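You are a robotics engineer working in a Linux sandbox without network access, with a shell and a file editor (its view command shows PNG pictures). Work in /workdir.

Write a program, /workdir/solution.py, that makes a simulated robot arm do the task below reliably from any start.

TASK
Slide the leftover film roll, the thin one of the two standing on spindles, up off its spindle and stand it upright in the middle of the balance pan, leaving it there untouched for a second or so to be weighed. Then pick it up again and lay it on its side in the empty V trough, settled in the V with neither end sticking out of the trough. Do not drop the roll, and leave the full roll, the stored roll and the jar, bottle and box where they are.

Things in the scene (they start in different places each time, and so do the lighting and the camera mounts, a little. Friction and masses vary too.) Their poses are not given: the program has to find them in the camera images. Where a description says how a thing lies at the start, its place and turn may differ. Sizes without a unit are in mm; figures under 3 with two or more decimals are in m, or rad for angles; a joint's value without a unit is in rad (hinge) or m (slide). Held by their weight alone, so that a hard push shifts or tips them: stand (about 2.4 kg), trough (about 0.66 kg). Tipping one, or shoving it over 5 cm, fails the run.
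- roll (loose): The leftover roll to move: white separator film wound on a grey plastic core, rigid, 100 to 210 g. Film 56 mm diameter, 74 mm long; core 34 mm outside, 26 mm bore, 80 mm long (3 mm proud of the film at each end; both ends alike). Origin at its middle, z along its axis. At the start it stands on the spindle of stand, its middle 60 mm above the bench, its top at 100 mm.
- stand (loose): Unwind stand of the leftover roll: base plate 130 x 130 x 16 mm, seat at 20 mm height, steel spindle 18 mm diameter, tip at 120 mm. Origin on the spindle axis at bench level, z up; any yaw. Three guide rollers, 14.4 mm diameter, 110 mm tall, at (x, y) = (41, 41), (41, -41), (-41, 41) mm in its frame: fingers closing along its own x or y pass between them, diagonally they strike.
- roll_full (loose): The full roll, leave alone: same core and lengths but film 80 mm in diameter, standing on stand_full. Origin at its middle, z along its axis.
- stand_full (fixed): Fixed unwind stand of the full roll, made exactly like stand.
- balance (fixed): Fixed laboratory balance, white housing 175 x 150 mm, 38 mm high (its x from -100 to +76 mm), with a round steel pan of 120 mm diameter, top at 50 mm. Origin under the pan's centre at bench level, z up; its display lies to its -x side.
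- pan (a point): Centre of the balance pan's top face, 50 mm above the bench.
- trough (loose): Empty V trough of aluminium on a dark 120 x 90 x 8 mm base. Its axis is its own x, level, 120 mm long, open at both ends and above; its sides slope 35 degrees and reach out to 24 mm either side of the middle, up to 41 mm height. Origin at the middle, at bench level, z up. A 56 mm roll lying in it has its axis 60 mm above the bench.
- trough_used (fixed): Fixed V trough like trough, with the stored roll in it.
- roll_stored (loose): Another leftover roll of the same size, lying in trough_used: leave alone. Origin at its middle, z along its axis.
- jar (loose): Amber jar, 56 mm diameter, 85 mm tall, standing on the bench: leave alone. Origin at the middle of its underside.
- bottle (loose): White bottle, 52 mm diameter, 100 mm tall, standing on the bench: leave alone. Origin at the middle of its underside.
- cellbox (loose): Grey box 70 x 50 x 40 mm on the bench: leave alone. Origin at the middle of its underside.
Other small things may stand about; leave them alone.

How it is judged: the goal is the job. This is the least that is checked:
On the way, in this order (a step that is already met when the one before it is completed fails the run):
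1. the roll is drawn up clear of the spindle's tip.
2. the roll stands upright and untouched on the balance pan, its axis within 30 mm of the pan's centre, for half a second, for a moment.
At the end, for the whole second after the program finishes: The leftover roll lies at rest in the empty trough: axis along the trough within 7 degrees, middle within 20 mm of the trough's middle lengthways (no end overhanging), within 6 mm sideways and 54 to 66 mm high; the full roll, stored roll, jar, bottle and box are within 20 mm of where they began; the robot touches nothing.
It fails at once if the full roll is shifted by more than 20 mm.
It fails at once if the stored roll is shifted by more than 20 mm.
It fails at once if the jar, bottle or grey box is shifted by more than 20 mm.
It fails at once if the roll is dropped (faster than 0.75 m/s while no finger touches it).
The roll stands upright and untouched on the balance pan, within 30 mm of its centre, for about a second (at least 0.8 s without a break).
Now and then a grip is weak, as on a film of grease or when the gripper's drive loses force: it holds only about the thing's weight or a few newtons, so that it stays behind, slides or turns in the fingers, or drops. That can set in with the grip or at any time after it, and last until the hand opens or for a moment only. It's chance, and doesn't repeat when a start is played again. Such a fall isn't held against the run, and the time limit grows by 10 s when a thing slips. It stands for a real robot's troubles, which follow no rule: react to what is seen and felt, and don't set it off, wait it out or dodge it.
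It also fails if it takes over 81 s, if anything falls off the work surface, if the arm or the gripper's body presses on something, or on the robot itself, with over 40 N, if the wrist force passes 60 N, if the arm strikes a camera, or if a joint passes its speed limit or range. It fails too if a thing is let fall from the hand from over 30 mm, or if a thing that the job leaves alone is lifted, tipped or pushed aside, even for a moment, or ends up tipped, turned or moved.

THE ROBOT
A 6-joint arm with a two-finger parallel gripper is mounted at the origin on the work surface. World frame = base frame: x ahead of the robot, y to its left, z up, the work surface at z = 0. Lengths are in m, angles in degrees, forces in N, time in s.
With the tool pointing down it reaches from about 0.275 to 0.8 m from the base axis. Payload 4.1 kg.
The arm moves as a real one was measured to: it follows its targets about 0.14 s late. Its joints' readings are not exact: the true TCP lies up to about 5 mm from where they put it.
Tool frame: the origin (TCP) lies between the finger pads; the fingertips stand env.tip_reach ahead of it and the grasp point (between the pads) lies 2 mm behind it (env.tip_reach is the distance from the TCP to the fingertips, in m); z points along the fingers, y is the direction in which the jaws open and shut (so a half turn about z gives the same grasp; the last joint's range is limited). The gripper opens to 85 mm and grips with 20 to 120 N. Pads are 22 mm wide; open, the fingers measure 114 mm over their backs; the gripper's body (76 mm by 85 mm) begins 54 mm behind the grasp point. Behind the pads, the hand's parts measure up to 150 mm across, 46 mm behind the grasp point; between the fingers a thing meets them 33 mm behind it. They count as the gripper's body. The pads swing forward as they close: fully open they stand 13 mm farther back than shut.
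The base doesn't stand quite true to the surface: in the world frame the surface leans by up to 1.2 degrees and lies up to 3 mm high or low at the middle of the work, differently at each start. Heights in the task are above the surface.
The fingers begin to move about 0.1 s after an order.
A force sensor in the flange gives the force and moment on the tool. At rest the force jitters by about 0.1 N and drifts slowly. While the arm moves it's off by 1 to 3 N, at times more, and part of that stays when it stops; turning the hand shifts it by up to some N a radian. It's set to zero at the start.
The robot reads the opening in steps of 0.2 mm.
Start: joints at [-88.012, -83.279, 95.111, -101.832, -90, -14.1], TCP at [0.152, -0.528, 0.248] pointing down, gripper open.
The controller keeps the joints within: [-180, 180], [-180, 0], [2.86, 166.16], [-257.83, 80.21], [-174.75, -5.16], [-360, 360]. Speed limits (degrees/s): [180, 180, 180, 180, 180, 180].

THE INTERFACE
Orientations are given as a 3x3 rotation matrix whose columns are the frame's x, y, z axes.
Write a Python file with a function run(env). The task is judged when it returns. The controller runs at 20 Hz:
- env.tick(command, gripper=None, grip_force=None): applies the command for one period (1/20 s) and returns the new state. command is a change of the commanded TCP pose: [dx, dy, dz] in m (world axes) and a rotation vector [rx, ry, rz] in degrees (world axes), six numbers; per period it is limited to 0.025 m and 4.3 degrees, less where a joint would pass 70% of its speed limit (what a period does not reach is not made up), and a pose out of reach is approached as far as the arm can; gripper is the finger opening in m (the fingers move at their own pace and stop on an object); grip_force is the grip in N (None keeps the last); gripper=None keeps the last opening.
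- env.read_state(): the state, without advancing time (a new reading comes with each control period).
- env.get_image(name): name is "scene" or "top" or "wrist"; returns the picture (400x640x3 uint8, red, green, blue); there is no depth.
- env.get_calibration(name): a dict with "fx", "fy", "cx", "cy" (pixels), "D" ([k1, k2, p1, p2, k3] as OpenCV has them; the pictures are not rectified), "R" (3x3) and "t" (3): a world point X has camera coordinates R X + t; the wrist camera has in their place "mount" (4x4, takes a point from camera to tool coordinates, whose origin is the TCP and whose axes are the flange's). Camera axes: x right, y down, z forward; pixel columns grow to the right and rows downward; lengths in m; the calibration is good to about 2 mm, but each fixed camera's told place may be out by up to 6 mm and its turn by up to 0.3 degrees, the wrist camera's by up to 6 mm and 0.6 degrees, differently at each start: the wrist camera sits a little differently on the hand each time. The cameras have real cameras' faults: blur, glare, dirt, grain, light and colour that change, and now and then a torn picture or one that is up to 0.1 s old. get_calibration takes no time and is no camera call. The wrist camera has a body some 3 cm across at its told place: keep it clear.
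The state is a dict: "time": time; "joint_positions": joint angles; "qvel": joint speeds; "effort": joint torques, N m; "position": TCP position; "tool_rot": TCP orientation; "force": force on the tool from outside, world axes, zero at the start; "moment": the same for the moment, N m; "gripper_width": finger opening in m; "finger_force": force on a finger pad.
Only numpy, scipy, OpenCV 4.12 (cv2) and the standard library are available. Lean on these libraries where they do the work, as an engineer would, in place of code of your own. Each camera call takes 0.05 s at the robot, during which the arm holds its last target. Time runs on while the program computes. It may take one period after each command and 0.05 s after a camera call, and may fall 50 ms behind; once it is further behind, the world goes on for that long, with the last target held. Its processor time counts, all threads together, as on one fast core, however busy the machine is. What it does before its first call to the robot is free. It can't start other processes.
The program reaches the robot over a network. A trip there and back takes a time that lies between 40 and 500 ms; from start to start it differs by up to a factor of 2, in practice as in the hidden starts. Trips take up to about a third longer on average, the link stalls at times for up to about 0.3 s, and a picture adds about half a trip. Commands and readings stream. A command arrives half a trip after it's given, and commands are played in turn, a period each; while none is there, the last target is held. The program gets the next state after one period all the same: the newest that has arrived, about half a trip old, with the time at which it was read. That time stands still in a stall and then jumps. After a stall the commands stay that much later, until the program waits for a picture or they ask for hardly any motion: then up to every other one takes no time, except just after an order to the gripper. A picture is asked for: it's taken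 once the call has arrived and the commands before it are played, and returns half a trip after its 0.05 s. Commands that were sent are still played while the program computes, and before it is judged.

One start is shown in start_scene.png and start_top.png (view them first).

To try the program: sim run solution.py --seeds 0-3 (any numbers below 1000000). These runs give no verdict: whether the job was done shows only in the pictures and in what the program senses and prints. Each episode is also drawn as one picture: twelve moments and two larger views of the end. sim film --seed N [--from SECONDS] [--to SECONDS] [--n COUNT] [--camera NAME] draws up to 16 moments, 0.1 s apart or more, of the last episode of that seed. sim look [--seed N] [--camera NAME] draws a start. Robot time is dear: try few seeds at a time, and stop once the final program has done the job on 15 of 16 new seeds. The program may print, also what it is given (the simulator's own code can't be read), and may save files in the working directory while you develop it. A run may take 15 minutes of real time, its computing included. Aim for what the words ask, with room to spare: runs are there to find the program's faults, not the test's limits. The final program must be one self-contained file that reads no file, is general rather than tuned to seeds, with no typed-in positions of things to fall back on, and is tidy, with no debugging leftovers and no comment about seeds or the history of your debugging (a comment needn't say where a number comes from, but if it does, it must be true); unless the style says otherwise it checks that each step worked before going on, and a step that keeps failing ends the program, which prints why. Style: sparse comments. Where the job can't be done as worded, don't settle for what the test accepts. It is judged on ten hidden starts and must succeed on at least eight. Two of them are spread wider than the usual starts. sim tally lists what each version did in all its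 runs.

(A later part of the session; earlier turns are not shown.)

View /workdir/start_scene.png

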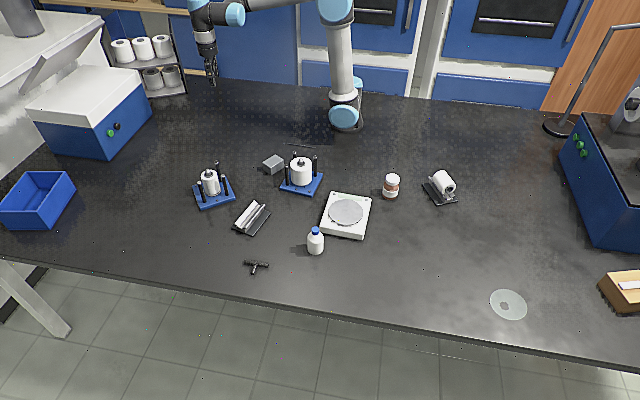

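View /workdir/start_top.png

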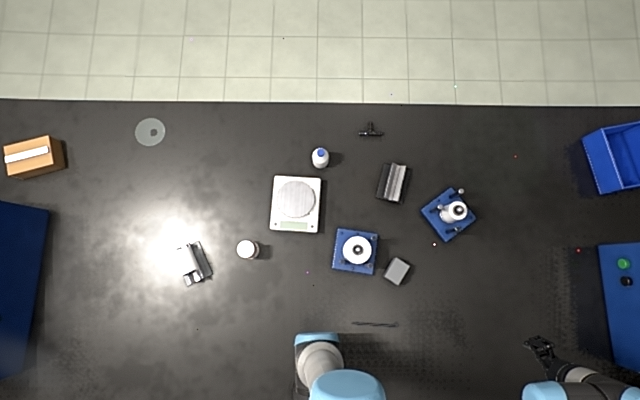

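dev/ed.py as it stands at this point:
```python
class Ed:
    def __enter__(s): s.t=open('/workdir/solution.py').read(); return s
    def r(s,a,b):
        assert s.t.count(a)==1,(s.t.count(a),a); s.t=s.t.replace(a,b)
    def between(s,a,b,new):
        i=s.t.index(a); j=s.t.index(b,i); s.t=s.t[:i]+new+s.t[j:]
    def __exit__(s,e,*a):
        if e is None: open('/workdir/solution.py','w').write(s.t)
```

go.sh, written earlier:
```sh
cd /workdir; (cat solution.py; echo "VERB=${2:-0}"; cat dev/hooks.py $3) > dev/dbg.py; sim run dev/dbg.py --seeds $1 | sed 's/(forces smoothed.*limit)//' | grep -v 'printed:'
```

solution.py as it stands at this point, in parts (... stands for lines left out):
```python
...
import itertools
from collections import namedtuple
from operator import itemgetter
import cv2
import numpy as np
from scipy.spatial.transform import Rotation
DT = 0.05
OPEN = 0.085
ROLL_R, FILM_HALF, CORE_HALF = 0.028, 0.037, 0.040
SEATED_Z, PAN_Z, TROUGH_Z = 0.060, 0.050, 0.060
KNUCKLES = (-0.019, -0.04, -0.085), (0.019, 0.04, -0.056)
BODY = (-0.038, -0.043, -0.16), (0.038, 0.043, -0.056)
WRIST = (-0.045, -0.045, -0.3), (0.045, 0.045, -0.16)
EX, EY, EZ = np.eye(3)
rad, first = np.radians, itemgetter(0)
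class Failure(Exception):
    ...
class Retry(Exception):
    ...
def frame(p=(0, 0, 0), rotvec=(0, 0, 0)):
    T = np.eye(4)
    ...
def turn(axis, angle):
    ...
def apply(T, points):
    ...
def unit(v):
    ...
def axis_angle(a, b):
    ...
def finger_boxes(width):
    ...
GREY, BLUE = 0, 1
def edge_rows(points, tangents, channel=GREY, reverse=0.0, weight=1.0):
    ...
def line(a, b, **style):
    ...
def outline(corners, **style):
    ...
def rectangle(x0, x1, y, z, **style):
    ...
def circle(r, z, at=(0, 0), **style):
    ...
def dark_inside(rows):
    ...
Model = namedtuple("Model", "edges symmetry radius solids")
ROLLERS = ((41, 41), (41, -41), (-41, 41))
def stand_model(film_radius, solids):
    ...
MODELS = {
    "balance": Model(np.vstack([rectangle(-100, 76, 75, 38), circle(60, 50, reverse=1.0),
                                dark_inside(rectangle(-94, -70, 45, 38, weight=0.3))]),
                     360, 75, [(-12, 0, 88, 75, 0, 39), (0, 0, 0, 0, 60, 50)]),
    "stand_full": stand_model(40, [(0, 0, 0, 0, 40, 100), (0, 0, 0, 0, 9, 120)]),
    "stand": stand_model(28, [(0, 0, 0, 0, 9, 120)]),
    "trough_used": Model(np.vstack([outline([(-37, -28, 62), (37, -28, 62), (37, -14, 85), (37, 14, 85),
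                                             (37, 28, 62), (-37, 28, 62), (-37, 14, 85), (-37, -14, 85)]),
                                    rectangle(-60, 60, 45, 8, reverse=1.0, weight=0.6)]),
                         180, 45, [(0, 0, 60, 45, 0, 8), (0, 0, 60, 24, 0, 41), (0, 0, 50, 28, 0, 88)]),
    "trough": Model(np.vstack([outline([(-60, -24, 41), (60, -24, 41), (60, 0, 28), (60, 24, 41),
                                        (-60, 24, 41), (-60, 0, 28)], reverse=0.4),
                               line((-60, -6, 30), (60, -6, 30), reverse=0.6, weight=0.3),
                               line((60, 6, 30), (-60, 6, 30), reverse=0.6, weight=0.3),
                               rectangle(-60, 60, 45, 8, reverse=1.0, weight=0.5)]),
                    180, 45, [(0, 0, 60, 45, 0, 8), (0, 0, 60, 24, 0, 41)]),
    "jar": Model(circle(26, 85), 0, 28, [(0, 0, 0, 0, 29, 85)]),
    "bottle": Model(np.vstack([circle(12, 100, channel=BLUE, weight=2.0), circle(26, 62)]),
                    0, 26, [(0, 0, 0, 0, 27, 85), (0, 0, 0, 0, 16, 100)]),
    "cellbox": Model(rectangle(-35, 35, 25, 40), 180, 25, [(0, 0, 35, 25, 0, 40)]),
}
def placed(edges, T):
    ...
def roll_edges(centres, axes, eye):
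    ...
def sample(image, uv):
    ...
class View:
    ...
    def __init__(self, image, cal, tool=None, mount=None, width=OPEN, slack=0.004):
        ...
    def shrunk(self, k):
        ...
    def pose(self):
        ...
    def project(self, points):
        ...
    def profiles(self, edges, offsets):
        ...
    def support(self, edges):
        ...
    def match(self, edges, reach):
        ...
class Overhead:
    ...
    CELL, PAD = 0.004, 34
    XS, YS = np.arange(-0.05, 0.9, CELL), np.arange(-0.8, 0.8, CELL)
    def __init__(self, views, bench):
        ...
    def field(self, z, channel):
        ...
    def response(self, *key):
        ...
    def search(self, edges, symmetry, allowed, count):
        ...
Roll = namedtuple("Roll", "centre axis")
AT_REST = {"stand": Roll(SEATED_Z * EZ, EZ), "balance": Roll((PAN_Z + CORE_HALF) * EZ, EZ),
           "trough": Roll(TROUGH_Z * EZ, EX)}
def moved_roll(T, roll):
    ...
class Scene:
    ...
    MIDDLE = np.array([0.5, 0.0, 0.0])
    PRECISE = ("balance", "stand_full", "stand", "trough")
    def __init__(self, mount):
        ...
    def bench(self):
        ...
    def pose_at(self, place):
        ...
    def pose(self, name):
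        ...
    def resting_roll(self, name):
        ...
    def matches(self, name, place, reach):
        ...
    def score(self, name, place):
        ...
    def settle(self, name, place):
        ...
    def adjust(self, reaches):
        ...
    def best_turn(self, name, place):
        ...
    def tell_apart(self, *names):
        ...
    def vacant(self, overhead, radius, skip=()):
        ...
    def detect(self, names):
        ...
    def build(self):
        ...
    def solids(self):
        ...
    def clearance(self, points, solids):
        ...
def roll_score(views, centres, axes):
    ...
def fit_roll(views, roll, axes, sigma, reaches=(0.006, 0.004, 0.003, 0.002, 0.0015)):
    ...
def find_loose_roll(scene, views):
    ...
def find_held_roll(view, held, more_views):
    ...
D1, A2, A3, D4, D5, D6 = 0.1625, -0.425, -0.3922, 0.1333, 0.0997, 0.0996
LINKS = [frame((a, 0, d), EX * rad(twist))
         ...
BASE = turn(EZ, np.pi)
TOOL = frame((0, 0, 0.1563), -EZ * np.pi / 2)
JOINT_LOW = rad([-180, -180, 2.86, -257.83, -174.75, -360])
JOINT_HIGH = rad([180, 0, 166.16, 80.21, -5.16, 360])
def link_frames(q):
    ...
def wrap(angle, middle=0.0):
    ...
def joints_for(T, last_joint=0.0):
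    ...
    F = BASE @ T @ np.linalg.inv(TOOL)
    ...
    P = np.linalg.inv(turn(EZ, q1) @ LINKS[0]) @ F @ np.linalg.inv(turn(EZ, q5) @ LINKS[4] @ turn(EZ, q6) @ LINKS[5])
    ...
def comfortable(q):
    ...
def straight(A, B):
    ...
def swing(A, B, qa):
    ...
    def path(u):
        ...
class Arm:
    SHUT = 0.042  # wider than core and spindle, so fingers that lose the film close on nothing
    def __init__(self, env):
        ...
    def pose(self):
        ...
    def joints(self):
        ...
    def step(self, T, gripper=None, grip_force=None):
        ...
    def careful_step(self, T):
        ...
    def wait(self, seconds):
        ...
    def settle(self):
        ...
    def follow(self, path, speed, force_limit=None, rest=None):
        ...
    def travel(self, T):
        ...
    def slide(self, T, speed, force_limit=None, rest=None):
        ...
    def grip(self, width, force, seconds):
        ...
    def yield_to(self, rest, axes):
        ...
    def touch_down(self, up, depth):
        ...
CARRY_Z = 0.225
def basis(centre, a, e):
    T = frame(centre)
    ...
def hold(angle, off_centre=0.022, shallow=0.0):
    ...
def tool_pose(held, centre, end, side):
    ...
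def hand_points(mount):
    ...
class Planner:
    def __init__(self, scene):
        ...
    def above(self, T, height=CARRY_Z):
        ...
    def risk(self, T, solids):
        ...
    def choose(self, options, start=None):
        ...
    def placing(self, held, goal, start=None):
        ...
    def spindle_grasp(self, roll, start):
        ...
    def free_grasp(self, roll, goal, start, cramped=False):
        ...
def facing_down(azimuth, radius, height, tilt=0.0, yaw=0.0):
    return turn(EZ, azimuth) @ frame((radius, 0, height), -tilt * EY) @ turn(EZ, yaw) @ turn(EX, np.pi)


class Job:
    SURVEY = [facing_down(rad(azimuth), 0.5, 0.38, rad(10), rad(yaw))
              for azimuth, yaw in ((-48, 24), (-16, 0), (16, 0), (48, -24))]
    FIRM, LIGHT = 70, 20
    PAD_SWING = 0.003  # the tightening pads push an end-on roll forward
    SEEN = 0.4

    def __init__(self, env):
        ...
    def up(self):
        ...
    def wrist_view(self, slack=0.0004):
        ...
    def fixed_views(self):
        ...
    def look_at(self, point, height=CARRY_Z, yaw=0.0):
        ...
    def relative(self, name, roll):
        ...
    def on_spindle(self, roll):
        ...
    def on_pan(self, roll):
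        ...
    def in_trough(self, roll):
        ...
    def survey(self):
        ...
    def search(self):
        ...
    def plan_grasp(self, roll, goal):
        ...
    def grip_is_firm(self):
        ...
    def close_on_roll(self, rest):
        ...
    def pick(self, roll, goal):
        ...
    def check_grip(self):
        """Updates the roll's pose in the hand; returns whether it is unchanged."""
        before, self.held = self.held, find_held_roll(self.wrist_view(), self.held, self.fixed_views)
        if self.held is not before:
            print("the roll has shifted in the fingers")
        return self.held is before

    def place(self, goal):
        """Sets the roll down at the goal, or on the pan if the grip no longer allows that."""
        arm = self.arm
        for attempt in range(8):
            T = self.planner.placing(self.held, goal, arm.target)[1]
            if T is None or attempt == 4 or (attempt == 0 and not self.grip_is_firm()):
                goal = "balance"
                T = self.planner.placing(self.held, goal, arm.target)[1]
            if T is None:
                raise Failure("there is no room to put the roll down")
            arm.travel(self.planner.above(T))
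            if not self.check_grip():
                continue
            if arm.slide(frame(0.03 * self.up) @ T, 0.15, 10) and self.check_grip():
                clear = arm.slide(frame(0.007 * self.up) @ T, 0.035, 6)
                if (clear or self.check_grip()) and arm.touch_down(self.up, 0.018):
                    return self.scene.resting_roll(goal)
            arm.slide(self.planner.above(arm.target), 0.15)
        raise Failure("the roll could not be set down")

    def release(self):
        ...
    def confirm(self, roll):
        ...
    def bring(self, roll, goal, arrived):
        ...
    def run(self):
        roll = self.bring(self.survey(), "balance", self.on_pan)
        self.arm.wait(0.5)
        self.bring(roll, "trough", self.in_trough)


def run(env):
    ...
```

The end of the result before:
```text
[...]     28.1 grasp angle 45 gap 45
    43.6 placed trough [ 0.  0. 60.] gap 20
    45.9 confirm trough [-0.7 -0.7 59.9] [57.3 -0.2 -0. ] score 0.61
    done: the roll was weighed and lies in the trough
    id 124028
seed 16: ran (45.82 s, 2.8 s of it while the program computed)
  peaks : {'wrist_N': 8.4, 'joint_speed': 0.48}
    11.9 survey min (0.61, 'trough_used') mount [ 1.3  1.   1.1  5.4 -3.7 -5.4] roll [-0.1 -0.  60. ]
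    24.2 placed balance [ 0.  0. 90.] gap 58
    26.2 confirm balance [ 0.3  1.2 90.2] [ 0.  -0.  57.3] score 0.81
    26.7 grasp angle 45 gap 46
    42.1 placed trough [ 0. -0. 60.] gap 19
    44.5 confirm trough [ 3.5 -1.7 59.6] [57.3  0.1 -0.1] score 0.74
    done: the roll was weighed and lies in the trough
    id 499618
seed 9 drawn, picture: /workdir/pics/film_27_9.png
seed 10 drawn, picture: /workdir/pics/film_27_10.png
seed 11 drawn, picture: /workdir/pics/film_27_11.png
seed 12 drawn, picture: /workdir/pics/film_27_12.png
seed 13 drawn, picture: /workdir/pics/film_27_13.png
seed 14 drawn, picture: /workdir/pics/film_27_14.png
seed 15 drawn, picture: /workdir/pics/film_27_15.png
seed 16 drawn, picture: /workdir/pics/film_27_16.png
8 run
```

```bash
cd /workdir/dev; cat > tp.py <<'E'
import sys,pickle,glob,collections; sys.path.insert(0,'/workdir')
from solution import *
np.set_printoptions(precision=2,suppress=True,linewidth=160)
Ds=[pickle.load(open(f,'rb')) for f in glob.glob('data/r*.pkl')]
for n in ('stand','balance','trough'):
    p=np.array([D['places'][n] for D in Ds]); az=np.arctan2(p[:,1],p[:,0]); r=np.hypot(p[:,0],p[:,1])
    print(n,r.min().round(2),r.max().round(2),np.degrees(abs(az).max()).round(),np.degrees(abs(wrap(2*p[:,3])/2).max()).round())
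rng=np.random.default_rng(0); C=collections.Counter()
for it in range(200):
    sc=Scene(Ds[0]['views'][2]['mount'])
    for n in MODELS:
        while 1:
            r,az=rng.uniform(.33,.76),rng.uniform(-1.1,1.1); p=np.array([r*np.cos(az),r*np.sin(az),0,rng.uniform(-3.14,3.14)])
            if all(np.hypot(*(p-q)[:2])>1.35e-3*(MODELS[n].radius+MODELS[m].radius)+.01 for m,q in sc.places.items()): break
        sc.places[n]=p
    pl=Planner(sc); S=Job.SURVEY[-1]; info=lambda n:(n,np.hypot(*sc.places[n][:2]).round(2).item(),round(np.degrees(wrap(2*(sc.places[n][3]-np.arctan2(*sc.places[n][1::-1])))/2)))
    T,h=pl.spindle_grasp(sc.resting_roll('stand'),S)
    if T is None: print('spindle',info('stand')); continue
    T2=pl.placing(h,'balance',T)[1]
    if T2 is None: print('pan',info('balance')); continue
    T3,h=pl.free_grasp(sc.resting_roll('balance'),'trough',T2)
    if T3 is None: print('regrasp',info('balance'),info('trough')); continue
    T4=pl.placing(h,'trough',T3)[1]; q=joints_for(S); A=S; ok=True
    for k,B in enumerate((T,T2,T3,T4)):
        B=pl.above(B); path=swing(A,B,q); qs=[]
        for u in np.linspace(0,1,25):
            qq=joints_for(path(u),q[5]); qs.append(qq)
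            if qq is not None: qq[5]=wrap(qq[5],q[5]); q=qq
        if any(x is None for x in qs): print('unreach',k,info('balance'),info('trough')); ok=False
        elif not all(map(comfortable,qs)): qs=np.array(qs); print('uncomf',k,np.degrees(np.minimum(qs-JOINT_LOW,JOINT_HIGH-qs).min(0)),round(min(np.hypot(*link_frames(x)[4][:2,3]) for x in qs),2)); ok=False
        A=B
    C[ok]+=1
print(C)
E
OMP_NUM_THREADS=1 python3 tp.py
cat > loose.py <<'E'
_tr=Arm.travel; N=[0]
def _travel(s,T):
    _tr(s,T)
    if s.holding:
        N[0]+=1
        if N[0]==2:
            P('INJECT LOOSE'); w=.0555; o=[]
            while s.state['finger_force']>2.5 and w<.058:
                w+=.0001; s.step(T,w,20); s.wait(.1); o.append(round(s.state['finger_force'],1))
            s.step(T,s.SHUT,70); s.wait(.4); P(w,o)
Arm.travel=_travel
E
bash go.sh 14,16 1 dev/loose.py
```

```text
stand 0.45 0.69 49.0 79.0
balance 0.45 0.71 46.0 22.0
trough 0.48 0.72 44.0 45.0
uncomf 3 [130.75  68.64  23.76 111.08  33.72 104.13] 0.32
Counter({True: 199, False: 1})
seed 14: ran (66.55 s, 2.67 s of it while the program computed)
  peaks : {'wrist_N': 9.73, 'joint_speed': 0.55}
    12.4 survey min (0.64, 'bottle') mount [-1.1  0.7 -2.4  1.3  3.  -1.3] roll [-0.   0.4 60. ]
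    18.5   held 0.79 [-0.5 -0.2 -3.1] 0.3 w 54.9 F 74
    20.0   held 0.74 [-0.7 -0.2 -2.9] 0.0 w 54.7 F 74
    21.3   held 0.79 [-1.  -0.2 -2.9] 0.3 w 54.7 F 74
    23.8 placed balance [ 0.  0. 90.] gap 58
    25.9 confirm balance [-0.6  0.7 90.5] [-0.1 -0.  57.3] score 0.84
    26.4 grasp angle 45 gap 45
    32.9   held 0.71 [-0.3 -0.4 -3.8] 1.8 w 55.1 F 74
    36.2 INJECT LOOSE
    39.2 0.05720000000000005 [57.9, 42.7, 39.3, 36.0, 32.7, 29.5, 26.4, 23.4, 20.5, 17.7, 15.0, 13.6, 10.0, 7.7, 5.6, 3.8, 2.2]
    39.4   held 0.73 [-18.4  -0.4   9.9] 37.8 w 54.4 F 74
    the roll has shifted in the fingers
    43.0   held 0.66 [-0.4 -0.4 -0.5] 0.4 w 54.4 F 75
    44.6   held 0.78 [-0.5 -0.5 -0.9] 0.0 w 54.4 F 75
    46.4 placed trough [-356.7  554.7   88.9] gap 58
    48.5 confirm balance [-0.1  0.2 90.5] [ 0.1  0.2 57.3] score 0.85
    trying again: the roll did not come to rest properly at the trough
    48.5 grasp angle 45 gap 45
    55.1   held 0.74 [-0.3 -0.3 -5. ] 0.7 w 55.1 F 74
    58.3   held 0.70 [-1.1 -0.1 -0.1] 3.0 w 55.1 F 74
    60.3   held 0.73 [-0.4  0.4  0.6] 0.1 w 55.1 F 74
    62.9 placed trough [-0.  0. 60.] gap 19
    65.2 confirm trough [ 2.8 -1.4 59.6] [57.3 -0.2 -0. ] score 0.76
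    done: the roll was weighed and lies in the trough
    id 129705
seed 16: ran (66.33 s, 3.51 s of it while the program computed)
  peaks : {'wrist_N': 6.82, 'joint_speed': 0.49}
    11.8 survey min (0.61, 'trough_used') mount [ 1.1  1.4  1.4  5.2 -3.4 -5.3] roll [-0.1 -0.1 60. ]
    17.9   held 0.67 [-1.  -0.8 -1.3] 0.1 w 54.9 F 74
    19.6   held 0.63 [-24.5  -0.4   5.1] 26.5 w 54.4 F 74
    21.4   held 0.73 [-0.2 -1.1  0.3] 0.1 w 54.4 F 74
    23.6 placed balance [-0.  0. 90.] gap 62
    25.6 confirm balance [ 0.5  1.5 90. ] [ 0.  -0.1 57.3] score 0.81
    26.1 grasp angle 45 gap 46
    the grip feels weak: gripping again
    34.4   held 0.71 [-1.1 -1.1 -6.1] 4.2 w 55.1 F 74
    37.4 INJECT LOOSE
    41.1 confirm None
    46.5 SEARCH trough [ 315.1 -183.8   28.8] [50.5 27.  -1.2] score 0.79
    trying again: the roll slipped out of the fingers
    46.5 grasp angle 45 gap 58
    55.0   held 0.74 [-4.1 -0.3  4.8] 1.7 w 54.9 F 74
    57.5   held 0.67 [-4.8 -0.4  9.4] 7.4 w 54.9 F 74
    59.8   held 0.75 [-5.1 -0.6  9.1] 6.2 w 54.9 F 74
    62.6 placed trough [ 0.  0. 60.] gap 21
    64.9 confirm trough [ 2.5 -2.8 59.5] [57.3 -0.5 -0. ] score 0.71
    done: the roll was weighed and lies in the trough
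    id 499618
seed 14 drawn, picture: /workdir/pics/film_29_14.png
seed 16 drawn, picture: /workdir/pics/film_29_16.png
2 run
```

```bash
cd /workdir/dev; python3 - <<'E'
from ed import Ed
with Ed() as e:
    e.r('and arm.touch_down(self.up, 0.018):','and self.land(goal):')
    e.r('''    def place(self''','''    def land(self, goal):
        """Whether the goal bears the roll: it is felt to, or has pushed the roll up in the fingers."""
        if self.arm.touch_down(self.up, 0.018):
            return True
        self.check_grip()
        offset = moved_roll(self.arm.pose, self.held).centre - self.scene.resting_roll(goal).centre
        return abs(offset @ self.up) < 0.006

    def place(self''')
    e.r('self.arm.wait(0.5)','self.arm.wait(self.WEIGHING_TIME)')
    e.r('    SEEN = 0.4\n',"    SEEN = 0.4  # share of the roll's edges that must show\n    WEIGHING_TIME = 1.0\n")
E
sed -n '/^class Job/,$p' ../solution.py; wc -l ../solution.py; awk 'length>120' ../solution.py; python3 -m pyflakes ../solution.py; cd ..; sim run solution.py --seeds 100-107 | sed 's/(forces smoothed.*limit)//' | grep -v printed:
```

```text
class Job:
    SURVEY = [facing_down(rad(azimuth), 0.5, 0.38, rad(10), rad(yaw))
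              for azimuth, yaw in ((-48, 24), (-16, 0), (16, 0), (48, -24))]
    FIRM, LIGHT = 70, 20
    PAD_SWING = 0.003  # the tightening pads push an end-on roll forward
    SEEN = 0.4  # share of the roll's edges that must show
    WEIGHING_TIME = 1.0

    def __init__(self, env):
        self.env = env
        self.cal = {name: env.get_calibration(name) for name in ("scene", "top", "wrist")}
        self.scene = Scene(self.cal["wrist"]["mount"])
        self.planner = Planner(self.scene)
        self.arm = Arm(env)
        self.held = None

    @property
    def up(self):
        return self.scene.bench[:3, 2]

    def wrist_view(self, slack=0.0004):
        image = self.env.get_image("wrist")
        self.arm.state = self.env.read_state()
        return View(image, self.cal["wrist"], self.arm.pose, self.scene.mount, self.arm.state["gripper_width"], slack)

    def fixed_views(self):
        views = [View(self.env.get_image(name), self.cal[name]) for name in ("scene", "top")]
        for view, adjusted in zip(views, self.scene.views):
            view.error = adjusted.error
        return views

    def look_at(self, point, height=CARRY_Z, yaw=0.0):
        radius = np.clip(np.hypot(*point[:2]), 0.33, 0.72)
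        self.arm.travel(facing_down(np.arctan2(point[1], point[0]), radius, height, yaw=yaw))
        return self.wrist_view()

    def relative(self, name, roll):
        return moved_roll(np.linalg.inv(self.scene.pose(name)), roll)

    def on_spindle(self, roll):
        centre, axis = self.relative("stand", roll)
        return np.hypot(*centre[:2]) < 0.012 and axis_angle(axis, EZ) < rad(15)

    def on_pan(self, roll):
        centre, axis = self.relative("balance", roll)
        return np.linalg.norm(centre - (PAN_Z + CORE_HALF) * EZ) < 0.015 and axis_angle(axis, EZ) < rad(8)

    def in_trough(self, roll):
        centre, axis = self.relative("trough", roll)
        return all(np.abs(centre - TROUGH_Z * EZ) < (0.014, 0.005, 0.006)) and axis_angle(axis, EX) < rad(6)

    def survey(self):
        """Maps the bench; returns the roll."""
        scene = self.scene
        scene.views += self.fixed_views()
        for poses in (self.SURVEY, [T @ frame((-0.05, 0.05, 0.04), rad(8) * EY) for T in self.SURVEY[::-1]]):
            for T in poses:
                self.arm.travel(T)
                scene.views.append(self.wrist_view(0.001))
            doubtful = scene.build()
            if not doubtful:
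                break
        else:
            raise Failure("could not find: " + ", ".join(doubtful))
        for name in sorted(("trough", "balance"), key=lambda name: -scene.places[name][1]):
            scene.views.append(self.look_at(scene.pose(name)[:3, 3]))
        roll = scene.resting_roll("stand")
        self.arm.travel(self.planner.above(self.plan_grasp(roll, "balance")[0]))
        scene.views.append(self.wrist_view())
        scene.tell_apart("balance")
        scene.adjust((0.005, 0.003, 0.002))
        roll = scene.resting_roll("stand")
        score, seen = fit_roll(scene.views[-1:], roll, np.eye(3), (0.002, 0.002, 1e-5, 1e-4, 1e-4, 1e-4))
        return seen if score > self.SEEN else roll

    def search(self):
        """Finds the roll wherever it has come to rest."""
        here = self.arm.target[:3, 3]
        spots = [here] + sorted((T[:3, 3] for T in self.SURVEY), key=lambda spot: np.linalg.norm(spot - here))
        for spot in spots:
            views = [self.look_at(spot, 0.34)] + self.fixed_views()
            score, roll = find_loose_roll(self.scene, views)
            if score < 0.3:
                continue
            views = [self.look_at(roll.centre, yaw=rad(yaw)) for yaw in (-25, 25)] + self.fixed_views()[:1]
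            score, roll = fit_roll(views, roll, np.eye(3), (0.01, 0.01, 0.001, 0.05, 0.05, 0.2))
            if score > self.SEEN:
                return roll
        raise Failure("the roll is nowhere to be seen")

    def plan_grasp(self, roll, goal):
        if self.on_spindle(roll):
            T, held = self.planner.spindle_grasp(roll, self.arm.target)
        else:
            T, held = self.planner.free_grasp(roll, goal, self.arm.target)
            if T is None and not self.on_pan(roll):
                T, held = self.planner.free_grasp(roll, "balance", self.arm.target)
        if T is None:
            raise Failure("there is no room to grip the roll")
        return T, held

    def grip_is_firm(self):
        return self.arm.state["finger_force"] > 0.55 * self.FIRM

    def close_on_roll(self, rest):
        arm = self.arm
        for _ in range(3):
            arm.grip(arm.SHUT, self.LIGHT, 0.55)
            arm.yield_to(rest, arm.target[:3, 1:2])
            arm.grip(arm.SHUT, self.FIRM, 0.3)
            if abs(arm.state["gripper_width"] - 2 * ROLL_R) > 0.005:
                raise Retry("the fingers did not close on the film")
            if self.grip_is_firm():
                arm.holding = True
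                return
            print("the grip feels weak: gripping again")
            arm.grip(OPEN, self.LIGHT, 0.5)
        raise Retry("the grip stays weak")

    def pick(self, roll, goal):
        arm = self.arm
        T, self.held = self.plan_grasp(roll, goal)
        arm.travel(self.planner.above(T))
        if not (arm.slide(frame(0.035 * self.up) @ T, 0.2, 12) and arm.slide(T, 0.05, 8)):
            raise Retry("the hand met something on its way to the roll")
        rest = arm.wait(0.1)
        self.close_on_roll(rest)
        if axis_angle(self.held.axis, EZ) < rad(10):
            self.held = moved_roll(frame(self.PAD_SWING * EZ), self.held)
        for _ in range(4):
            if arm.slide(self.planner.above(arm.target), 0.12, 15, rest):
                self.check_grip()
                return
            arm.yield_to(rest, self.scene.bench[:3, :2])
        raise Failure("the roll is stuck")

    def check_grip(self):
        """Updates the roll's pose in the hand; returns whether it is unchanged."""
        before, self.held = self.held, find_held_roll(self.wrist_view(), self.held, self.fixed_views)
        if self.held is not before:
            print("the roll has shifted in the fingers")
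        return self.held is before

    def land(self, goal):
        """Whether the goal bears the roll: it is felt to, or has pushed the roll up in the fingers."""
        if self.arm.touch_down(self.up, 0.018):
            return True
        self.check_grip()
        offset = moved_roll(self.arm.pose, self.held).centre - self.scene.resting_roll(goal).centre
        return abs(offset @ self.up) < 0.006

    def place(self, goal):
        """Sets the roll down at the goal, or on the pan if the grip no longer allows that."""
        arm = self.arm
        for attempt in range(8):
            T = self.planner.placing(self.held, goal, arm.target)[1]
            if T is None or attempt == 4 or (attempt == 0 and not self.grip_is_firm()):
                goal = "balance"
                T = self.planner.placing(self.held, goal, arm.target)[1]
            if T is None:
                raise Failure("there is no room to put the roll down")
            arm.travel(self.planner.above(T))
            if not self.check_grip():
                continue
            if arm.slide(frame(0.03 * self.up) @ T, 0.15, 10) and self.check_grip():
                clear = arm.slide(frame(0.007 * self.up) @ T, 0.035, 6)
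                if (clear or self.check_grip()) and self.land(goal):
                    return self.scene.resting_roll(goal)
            arm.slide(self.planner.above(arm.target), 0.15)
        raise Failure("the roll could not be set down")

    def release(self):
        arm = self.arm
        arm.holding = False
        arm.wait(0.15)
        arm.grip(OPEN, self.LIGHT, 0.55)
        arm.slide(self.planner.above(arm.target), 0.2)

    def confirm(self, roll):
        """The roll as seen after it was let go, or None if it is not where it was put."""
        if np.linalg.norm((roll.centre - self.arm.target[:3, 3])[:2]) > 0.06:
            return None
        sigma = (0.005, 0.005, 0.003, 0.03, 0.03, 0.05)
        views = [self.wrist_view()]
        score, seen = fit_roll(views, roll, np.eye(3), sigma)
        if score < self.SEEN + 0.08:
            views += [self.look_at(roll.centre, yaw=rad(30)), self.fixed_views()[0]]
            score, seen = fit_roll(views, roll, np.eye(3), sigma)
        return seen if score > self.SEEN else None

    def bring(self, roll, goal, arrived):
        reason = None
        for _ in range(4):
            try:
                self.pick(roll, goal)
                roll = self.place(goal)
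                reason = f"the roll did not come to rest properly at the {goal}"
            except Retry as trouble:
                reason = str(trouble)
            self.release()
            roll = self.confirm(roll) or self.search()
            if arrived(roll):
                return roll
            print("trying again:", reason)
        raise Failure(reason)

    def run(self):
        roll = self.bring(self.survey(), "balance", self.on_pan)
        self.arm.wait(self.WEIGHING_TIME)
        self.bring(roll, "trough", self.in_trough)


def run(env):
    cv2.setNumThreads(1)
    try:
        Job(env).run()
        print("done: the roll was weighed and lies in the trough")
    except Failure as failure:
        print("stopped:", failure)
1045 ../solution.py
seed 100: ran (44.32 s, 2.52 s of it while the program computed)
  peaks : {'wrist_N': 13.88, 'joint_speed': 0.48}
    done: the roll was weighed and lies in the trough
seed 101: ran (47.49 s, 2.83 s of it while the program computed)
  peaks : {'wrist_N': 10.69, 'joint_speed': 0.52}
    done: the roll was weighed and lies in the trough
seed 102: ran (47.36 s, 3.42 s of it while the program computed)
  peaks : {'wrist_N': 8.17, 'joint_speed': 0.42}
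    done: the roll was weighed and lies in the trough
seed 103: ran (47.99 s, 2.77 s of it while the program computed)
  peaks : {'wrist_N': 17.64, 'joint_speed': 0.49}
    done: the roll was weighed and lies in the trough
seed 104: ran (48.65 s, 2.4 s of it while the program computed)
  peaks : {'wrist_N': 12.26, 'joint_speed': 0.47}
    the grip feels weak: gripping again
    the grip feels weak: gripping again
    done: the roll was weighed and lies in the trough
seed 105: ran (48.67 s, 2.61 s of it while the program computed)
  peaks : {'wrist_N': 14.2, 'joint_speed': 0.46}
    the roll has shifted in the fingers
    done: the roll was weighed and lies in the trough
seed 106: ran (46.85 s, 2.62 s of it while the program computed)
  peaks : {'wrist_N': 8.87, 'joint_speed': 0.54}
    done: the roll was weighed and lies in the trough
seed 107: ran (47.76 s, 3.29 s of it while the program computed)
  peaks : {'wrist_N': 10.72, 'joint_speed': 0.53}
    done: the roll was weighed and lies in the trough
seed 100 drawn, picture: /workdir/pics/film_37_100.png
seed 101 drawn, picture: /workdir/pics/film_37_101.png
seed 102 drawn, picture: /workdir/pics/film_37_102.png
seed 103 drawn, picture: /workdir/pics/film_37_103.png
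seed 104 drawn, picture: /workdir/pics/film_37_104.png
seed 105 drawn, picture: /workdir/pics/film_37_105.png
seed 106 drawn, picture: /workdir/pics/film_37_106.png
seed 107 drawn, picture: /workdir/pics/film_37_107.png
8 run
```

```bash
cd /workdir; sim run solution.py --seeds 108-115 | sed 's/(forces smoothed.*limit)//' | grep -v -e printed: -e drawn; python3 -c "
import cv2,glob,numpy as np
ims=[]
for s in range(100,116):
    im=cv2.imread(glob.glob(f'pics/film_*_{s}.png')[0])[675:]
    im=cv2.resize(im,(800,300),interpolation=cv2.INTER_AREA); cv2.putText(im,str(s),(10,40),0,.9,(0,255,255),2); ims.append(im)
for k in (0,1): cv2.imwrite(f'dev/e{k}.jpg',np.vstack([np.hstack(ims[i:i+2]) for i in range(8*k,8*k+8,2)]))"
```

View /workdir/dev/e0.jpg

View /workdir/dev/e1.jpg

```text
seed 108: ran (46.72 s, 1.75 s of it while the program computed)
  peaks : {'wrist_N': 9.22, 'joint_speed': 0.34}
    done: the roll was weighed and lies in the trough
seed 109: ran (47.11 s, 2.86 s of it while the program computed)
  peaks : {'wrist_N': 12.66, 'joint_speed': 0.53}
    done: the roll was weighed and lies in the trough
seed 110: ran (48.02 s, 3.12 s of it while the program computed)
  peaks : {'wrist_N': 11.72, 'joint_speed': 0.5}
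    done: the roll was weighed and lies in the trough
seed 111: ran (45.99 s, 2.55 s of it while the program computed)
  peaks : {'wrist_N': 9.19, 'joint_speed': 0.5}
    done: the roll was weighed and lies in the trough
seed 112: ran (49.03 s, 2.67 s of it while the program computed)
  peaks : {'wrist_N': 9.75, 'joint_speed': 0.45}
    done: the roll was weighed and lies in the trough
seed 113: ran (44.51 s, 2.59 s of it while the program computed)
  peaks : {'wrist_N': 14.04, 'joint_speed': 0.4}
    done: the roll was weighed and lies in the trough
seed 114: ran (46.97 s, 2.41 s of it while the program computed)
  peaks : {'wrist_N': 13.74, 'joint_speed': 0.38}
    done: the roll was weighed and lies in the trough
seed 115: ran (46.29 s, 1.7 s of it while the program computed)
  peaks : {'wrist_N': 8.95, 'joint_speed': 0.44}
    the grip feels weak: gripping again
    done: the roll was weighed and lies in the trough
8 run
```

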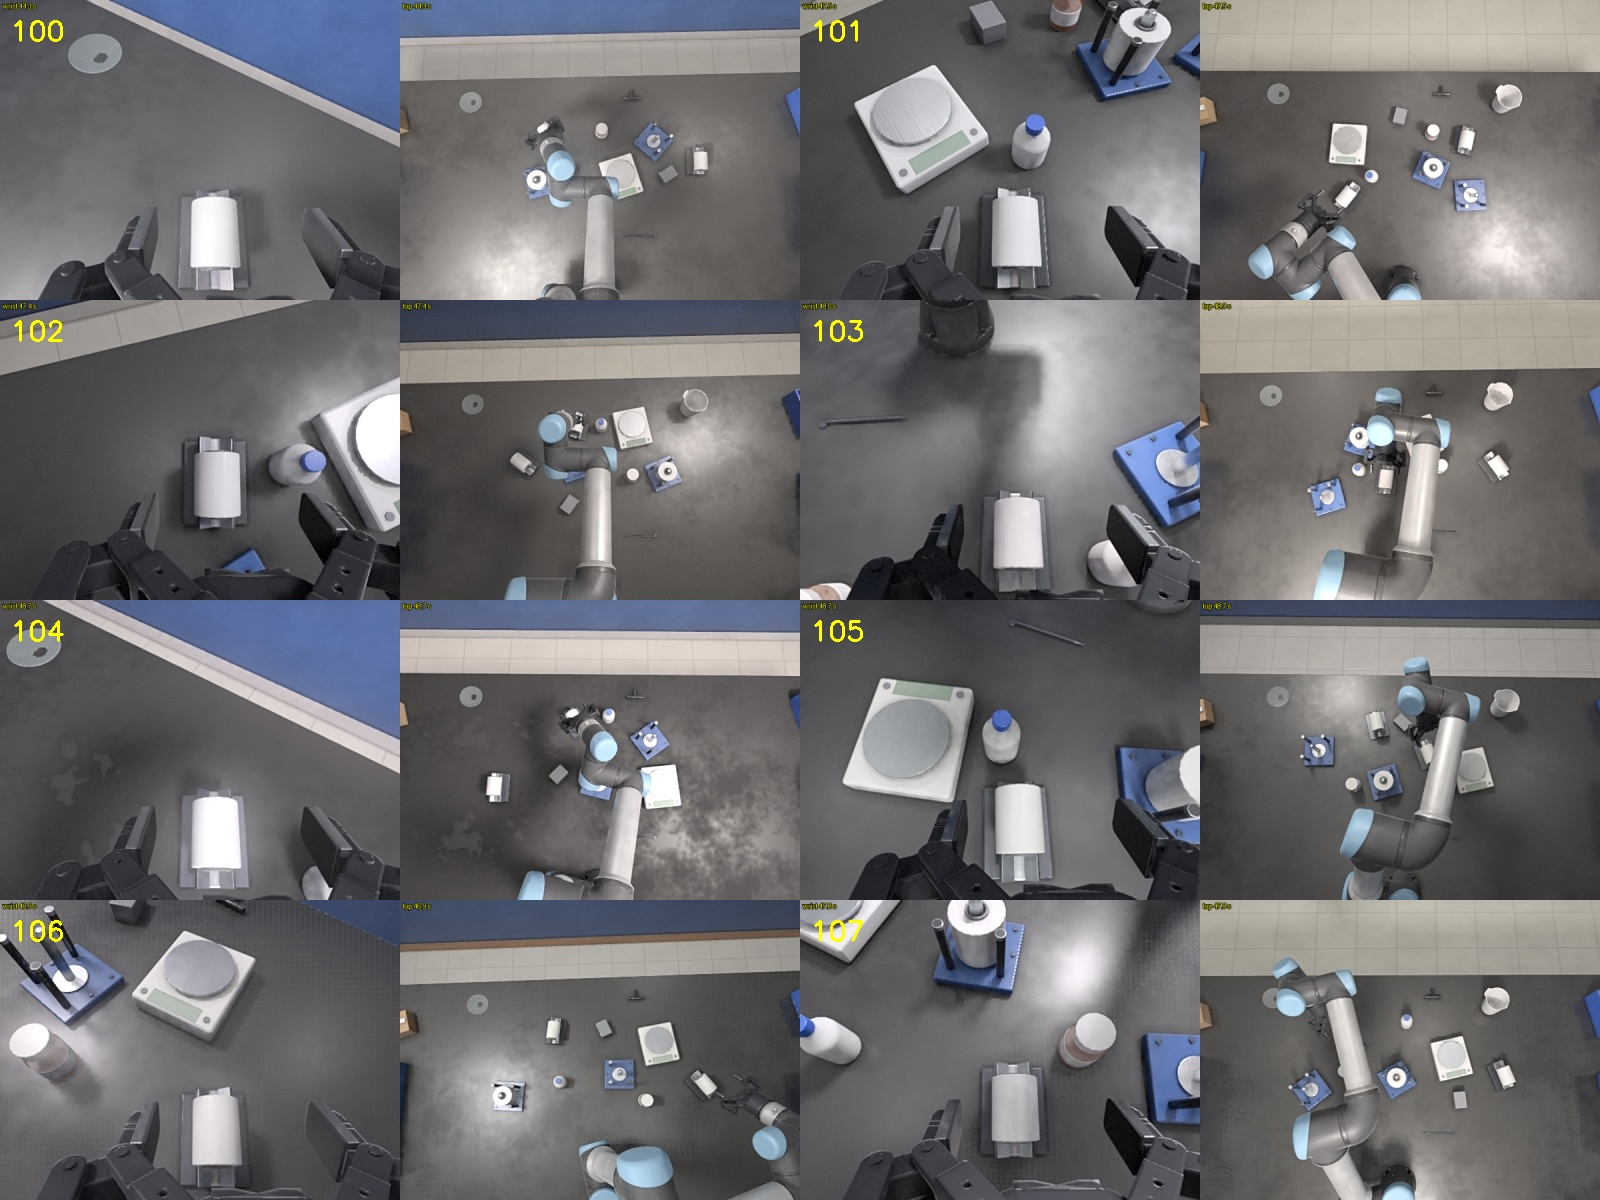

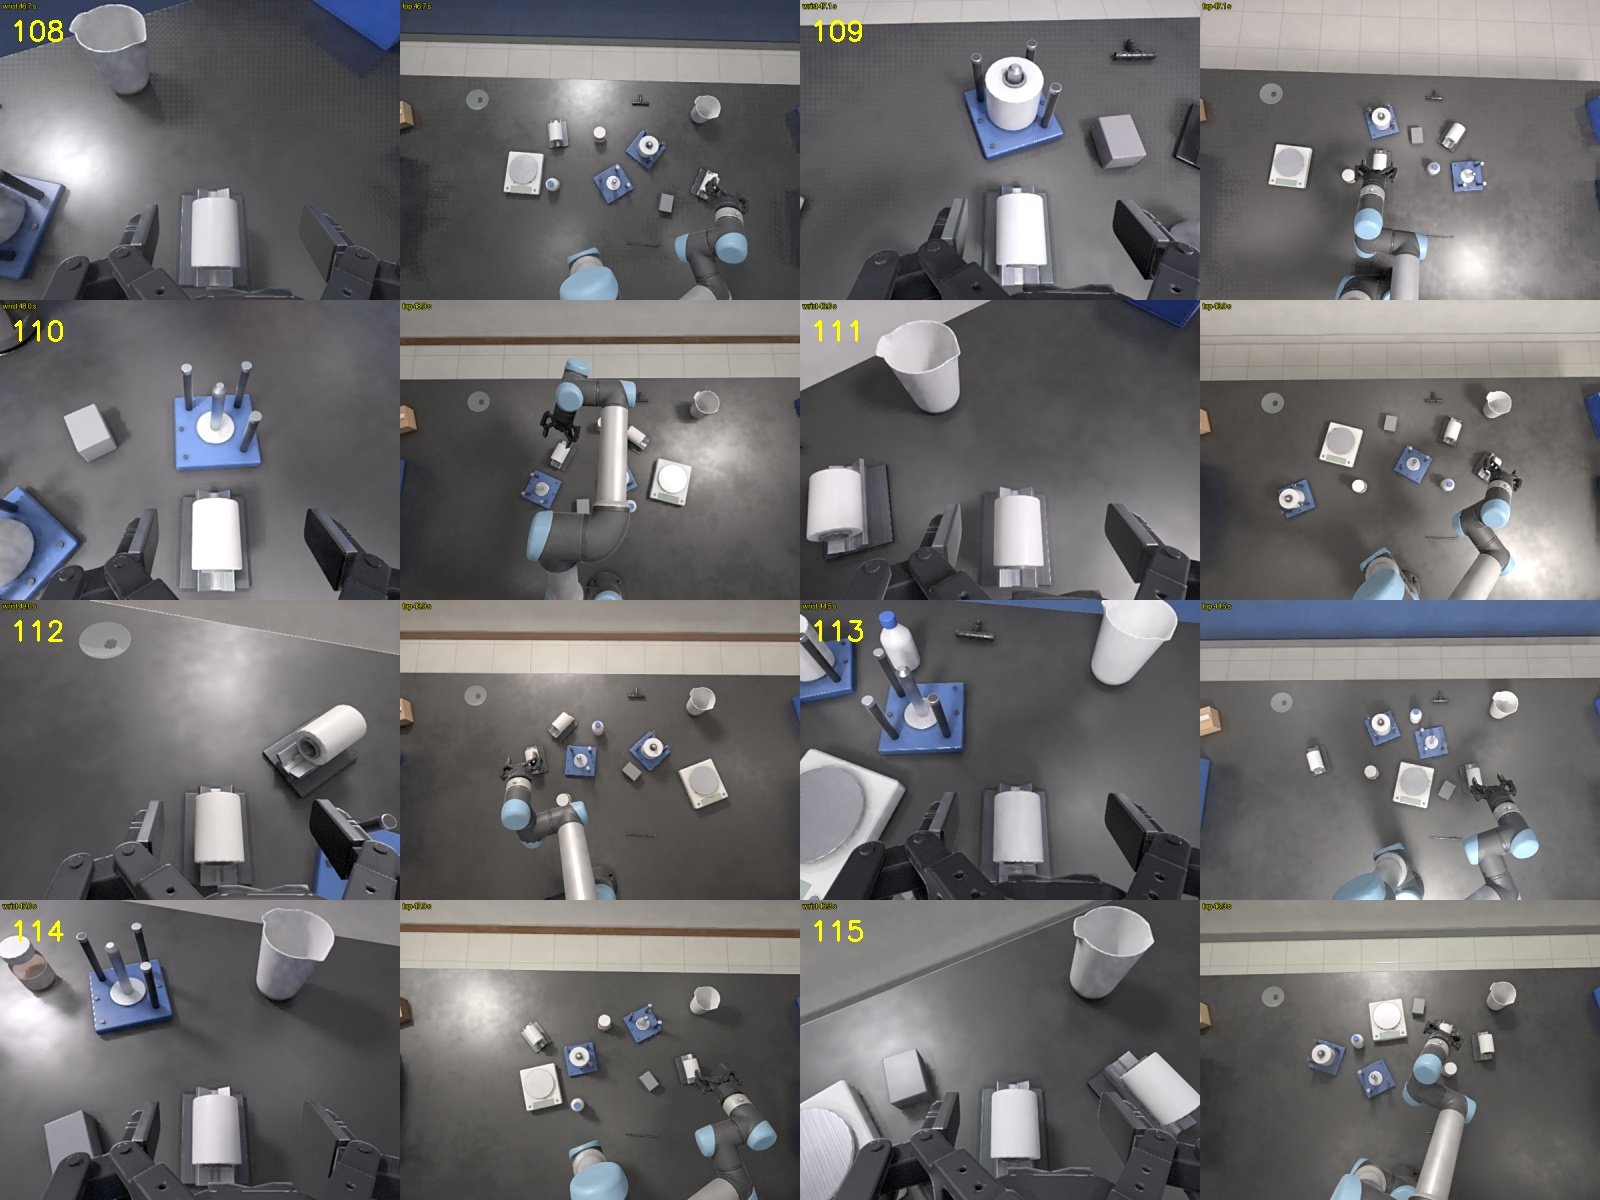

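```bash
cd /workdir; f=$(sim film --seed 105 --from 23 --to 37 --n 12 --camera wrist | grep -o '/workdir/.*png'); cp $f dev/w.png; sim tally | cut -c1-220 | tail -20; grep -nE "seed|open\(|pickle|imwrite" solution.py
```

View /workdir/dev/w.png

```text
version 1, dev/probe.py: 1 runs, on seeds 0; peak wrist force 0 N, highest fall 0 mm, largest shift of a thing to be left alone 0 mm
version 2, dev/probe.py: 8 runs, on seeds 0,2,4,6,9,11-13; peak wrist force 2 N, highest fall 0 mm, largest shift of a thing to be left alone 0 mm
version 3, dev/dbg.py: 2 runs, on seeds 0,4; peak wrist force 16 N, highest fall 0 mm, largest shift of a thing to be left alone 0 mm
version 4, dev/dbg.py: 4 runs, on seeds 0-3; peak wrist force 10 N, highest fall 0 mm, largest shift of a thing to be left alone 0 mm
version 5, dev/dbg.py: 4 runs, on seeds 5-8; peak wrist force 11 N, highest fall 133 mm, largest shift of a thing to be left alone 3 mm
version 6, dev/dbg.py: 8 runs, on seeds 9-16; peak wrist force 14 N, highest fall 0 mm, largest shift of a thing to be left alone 0 mm
version 7, dev/dbg.py: 2 runs, on seeds 14,16; peak wrist force 10 N, highest fall 98 mm, largest shift of a thing to be left alone 0 mm
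version 8, solution.py as it stands: 16 runs, on seeds 100-115; peak wrist force 18 N, highest fall 0 mm, largest shift of a thing to be left alone 0 mm
```

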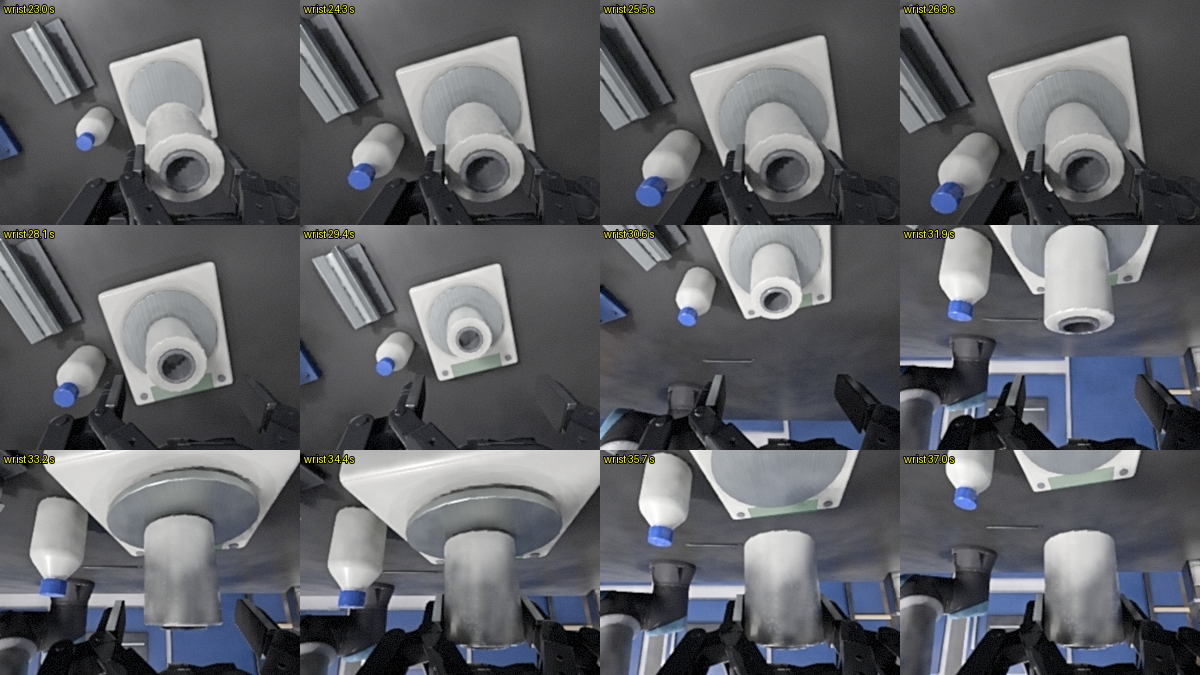

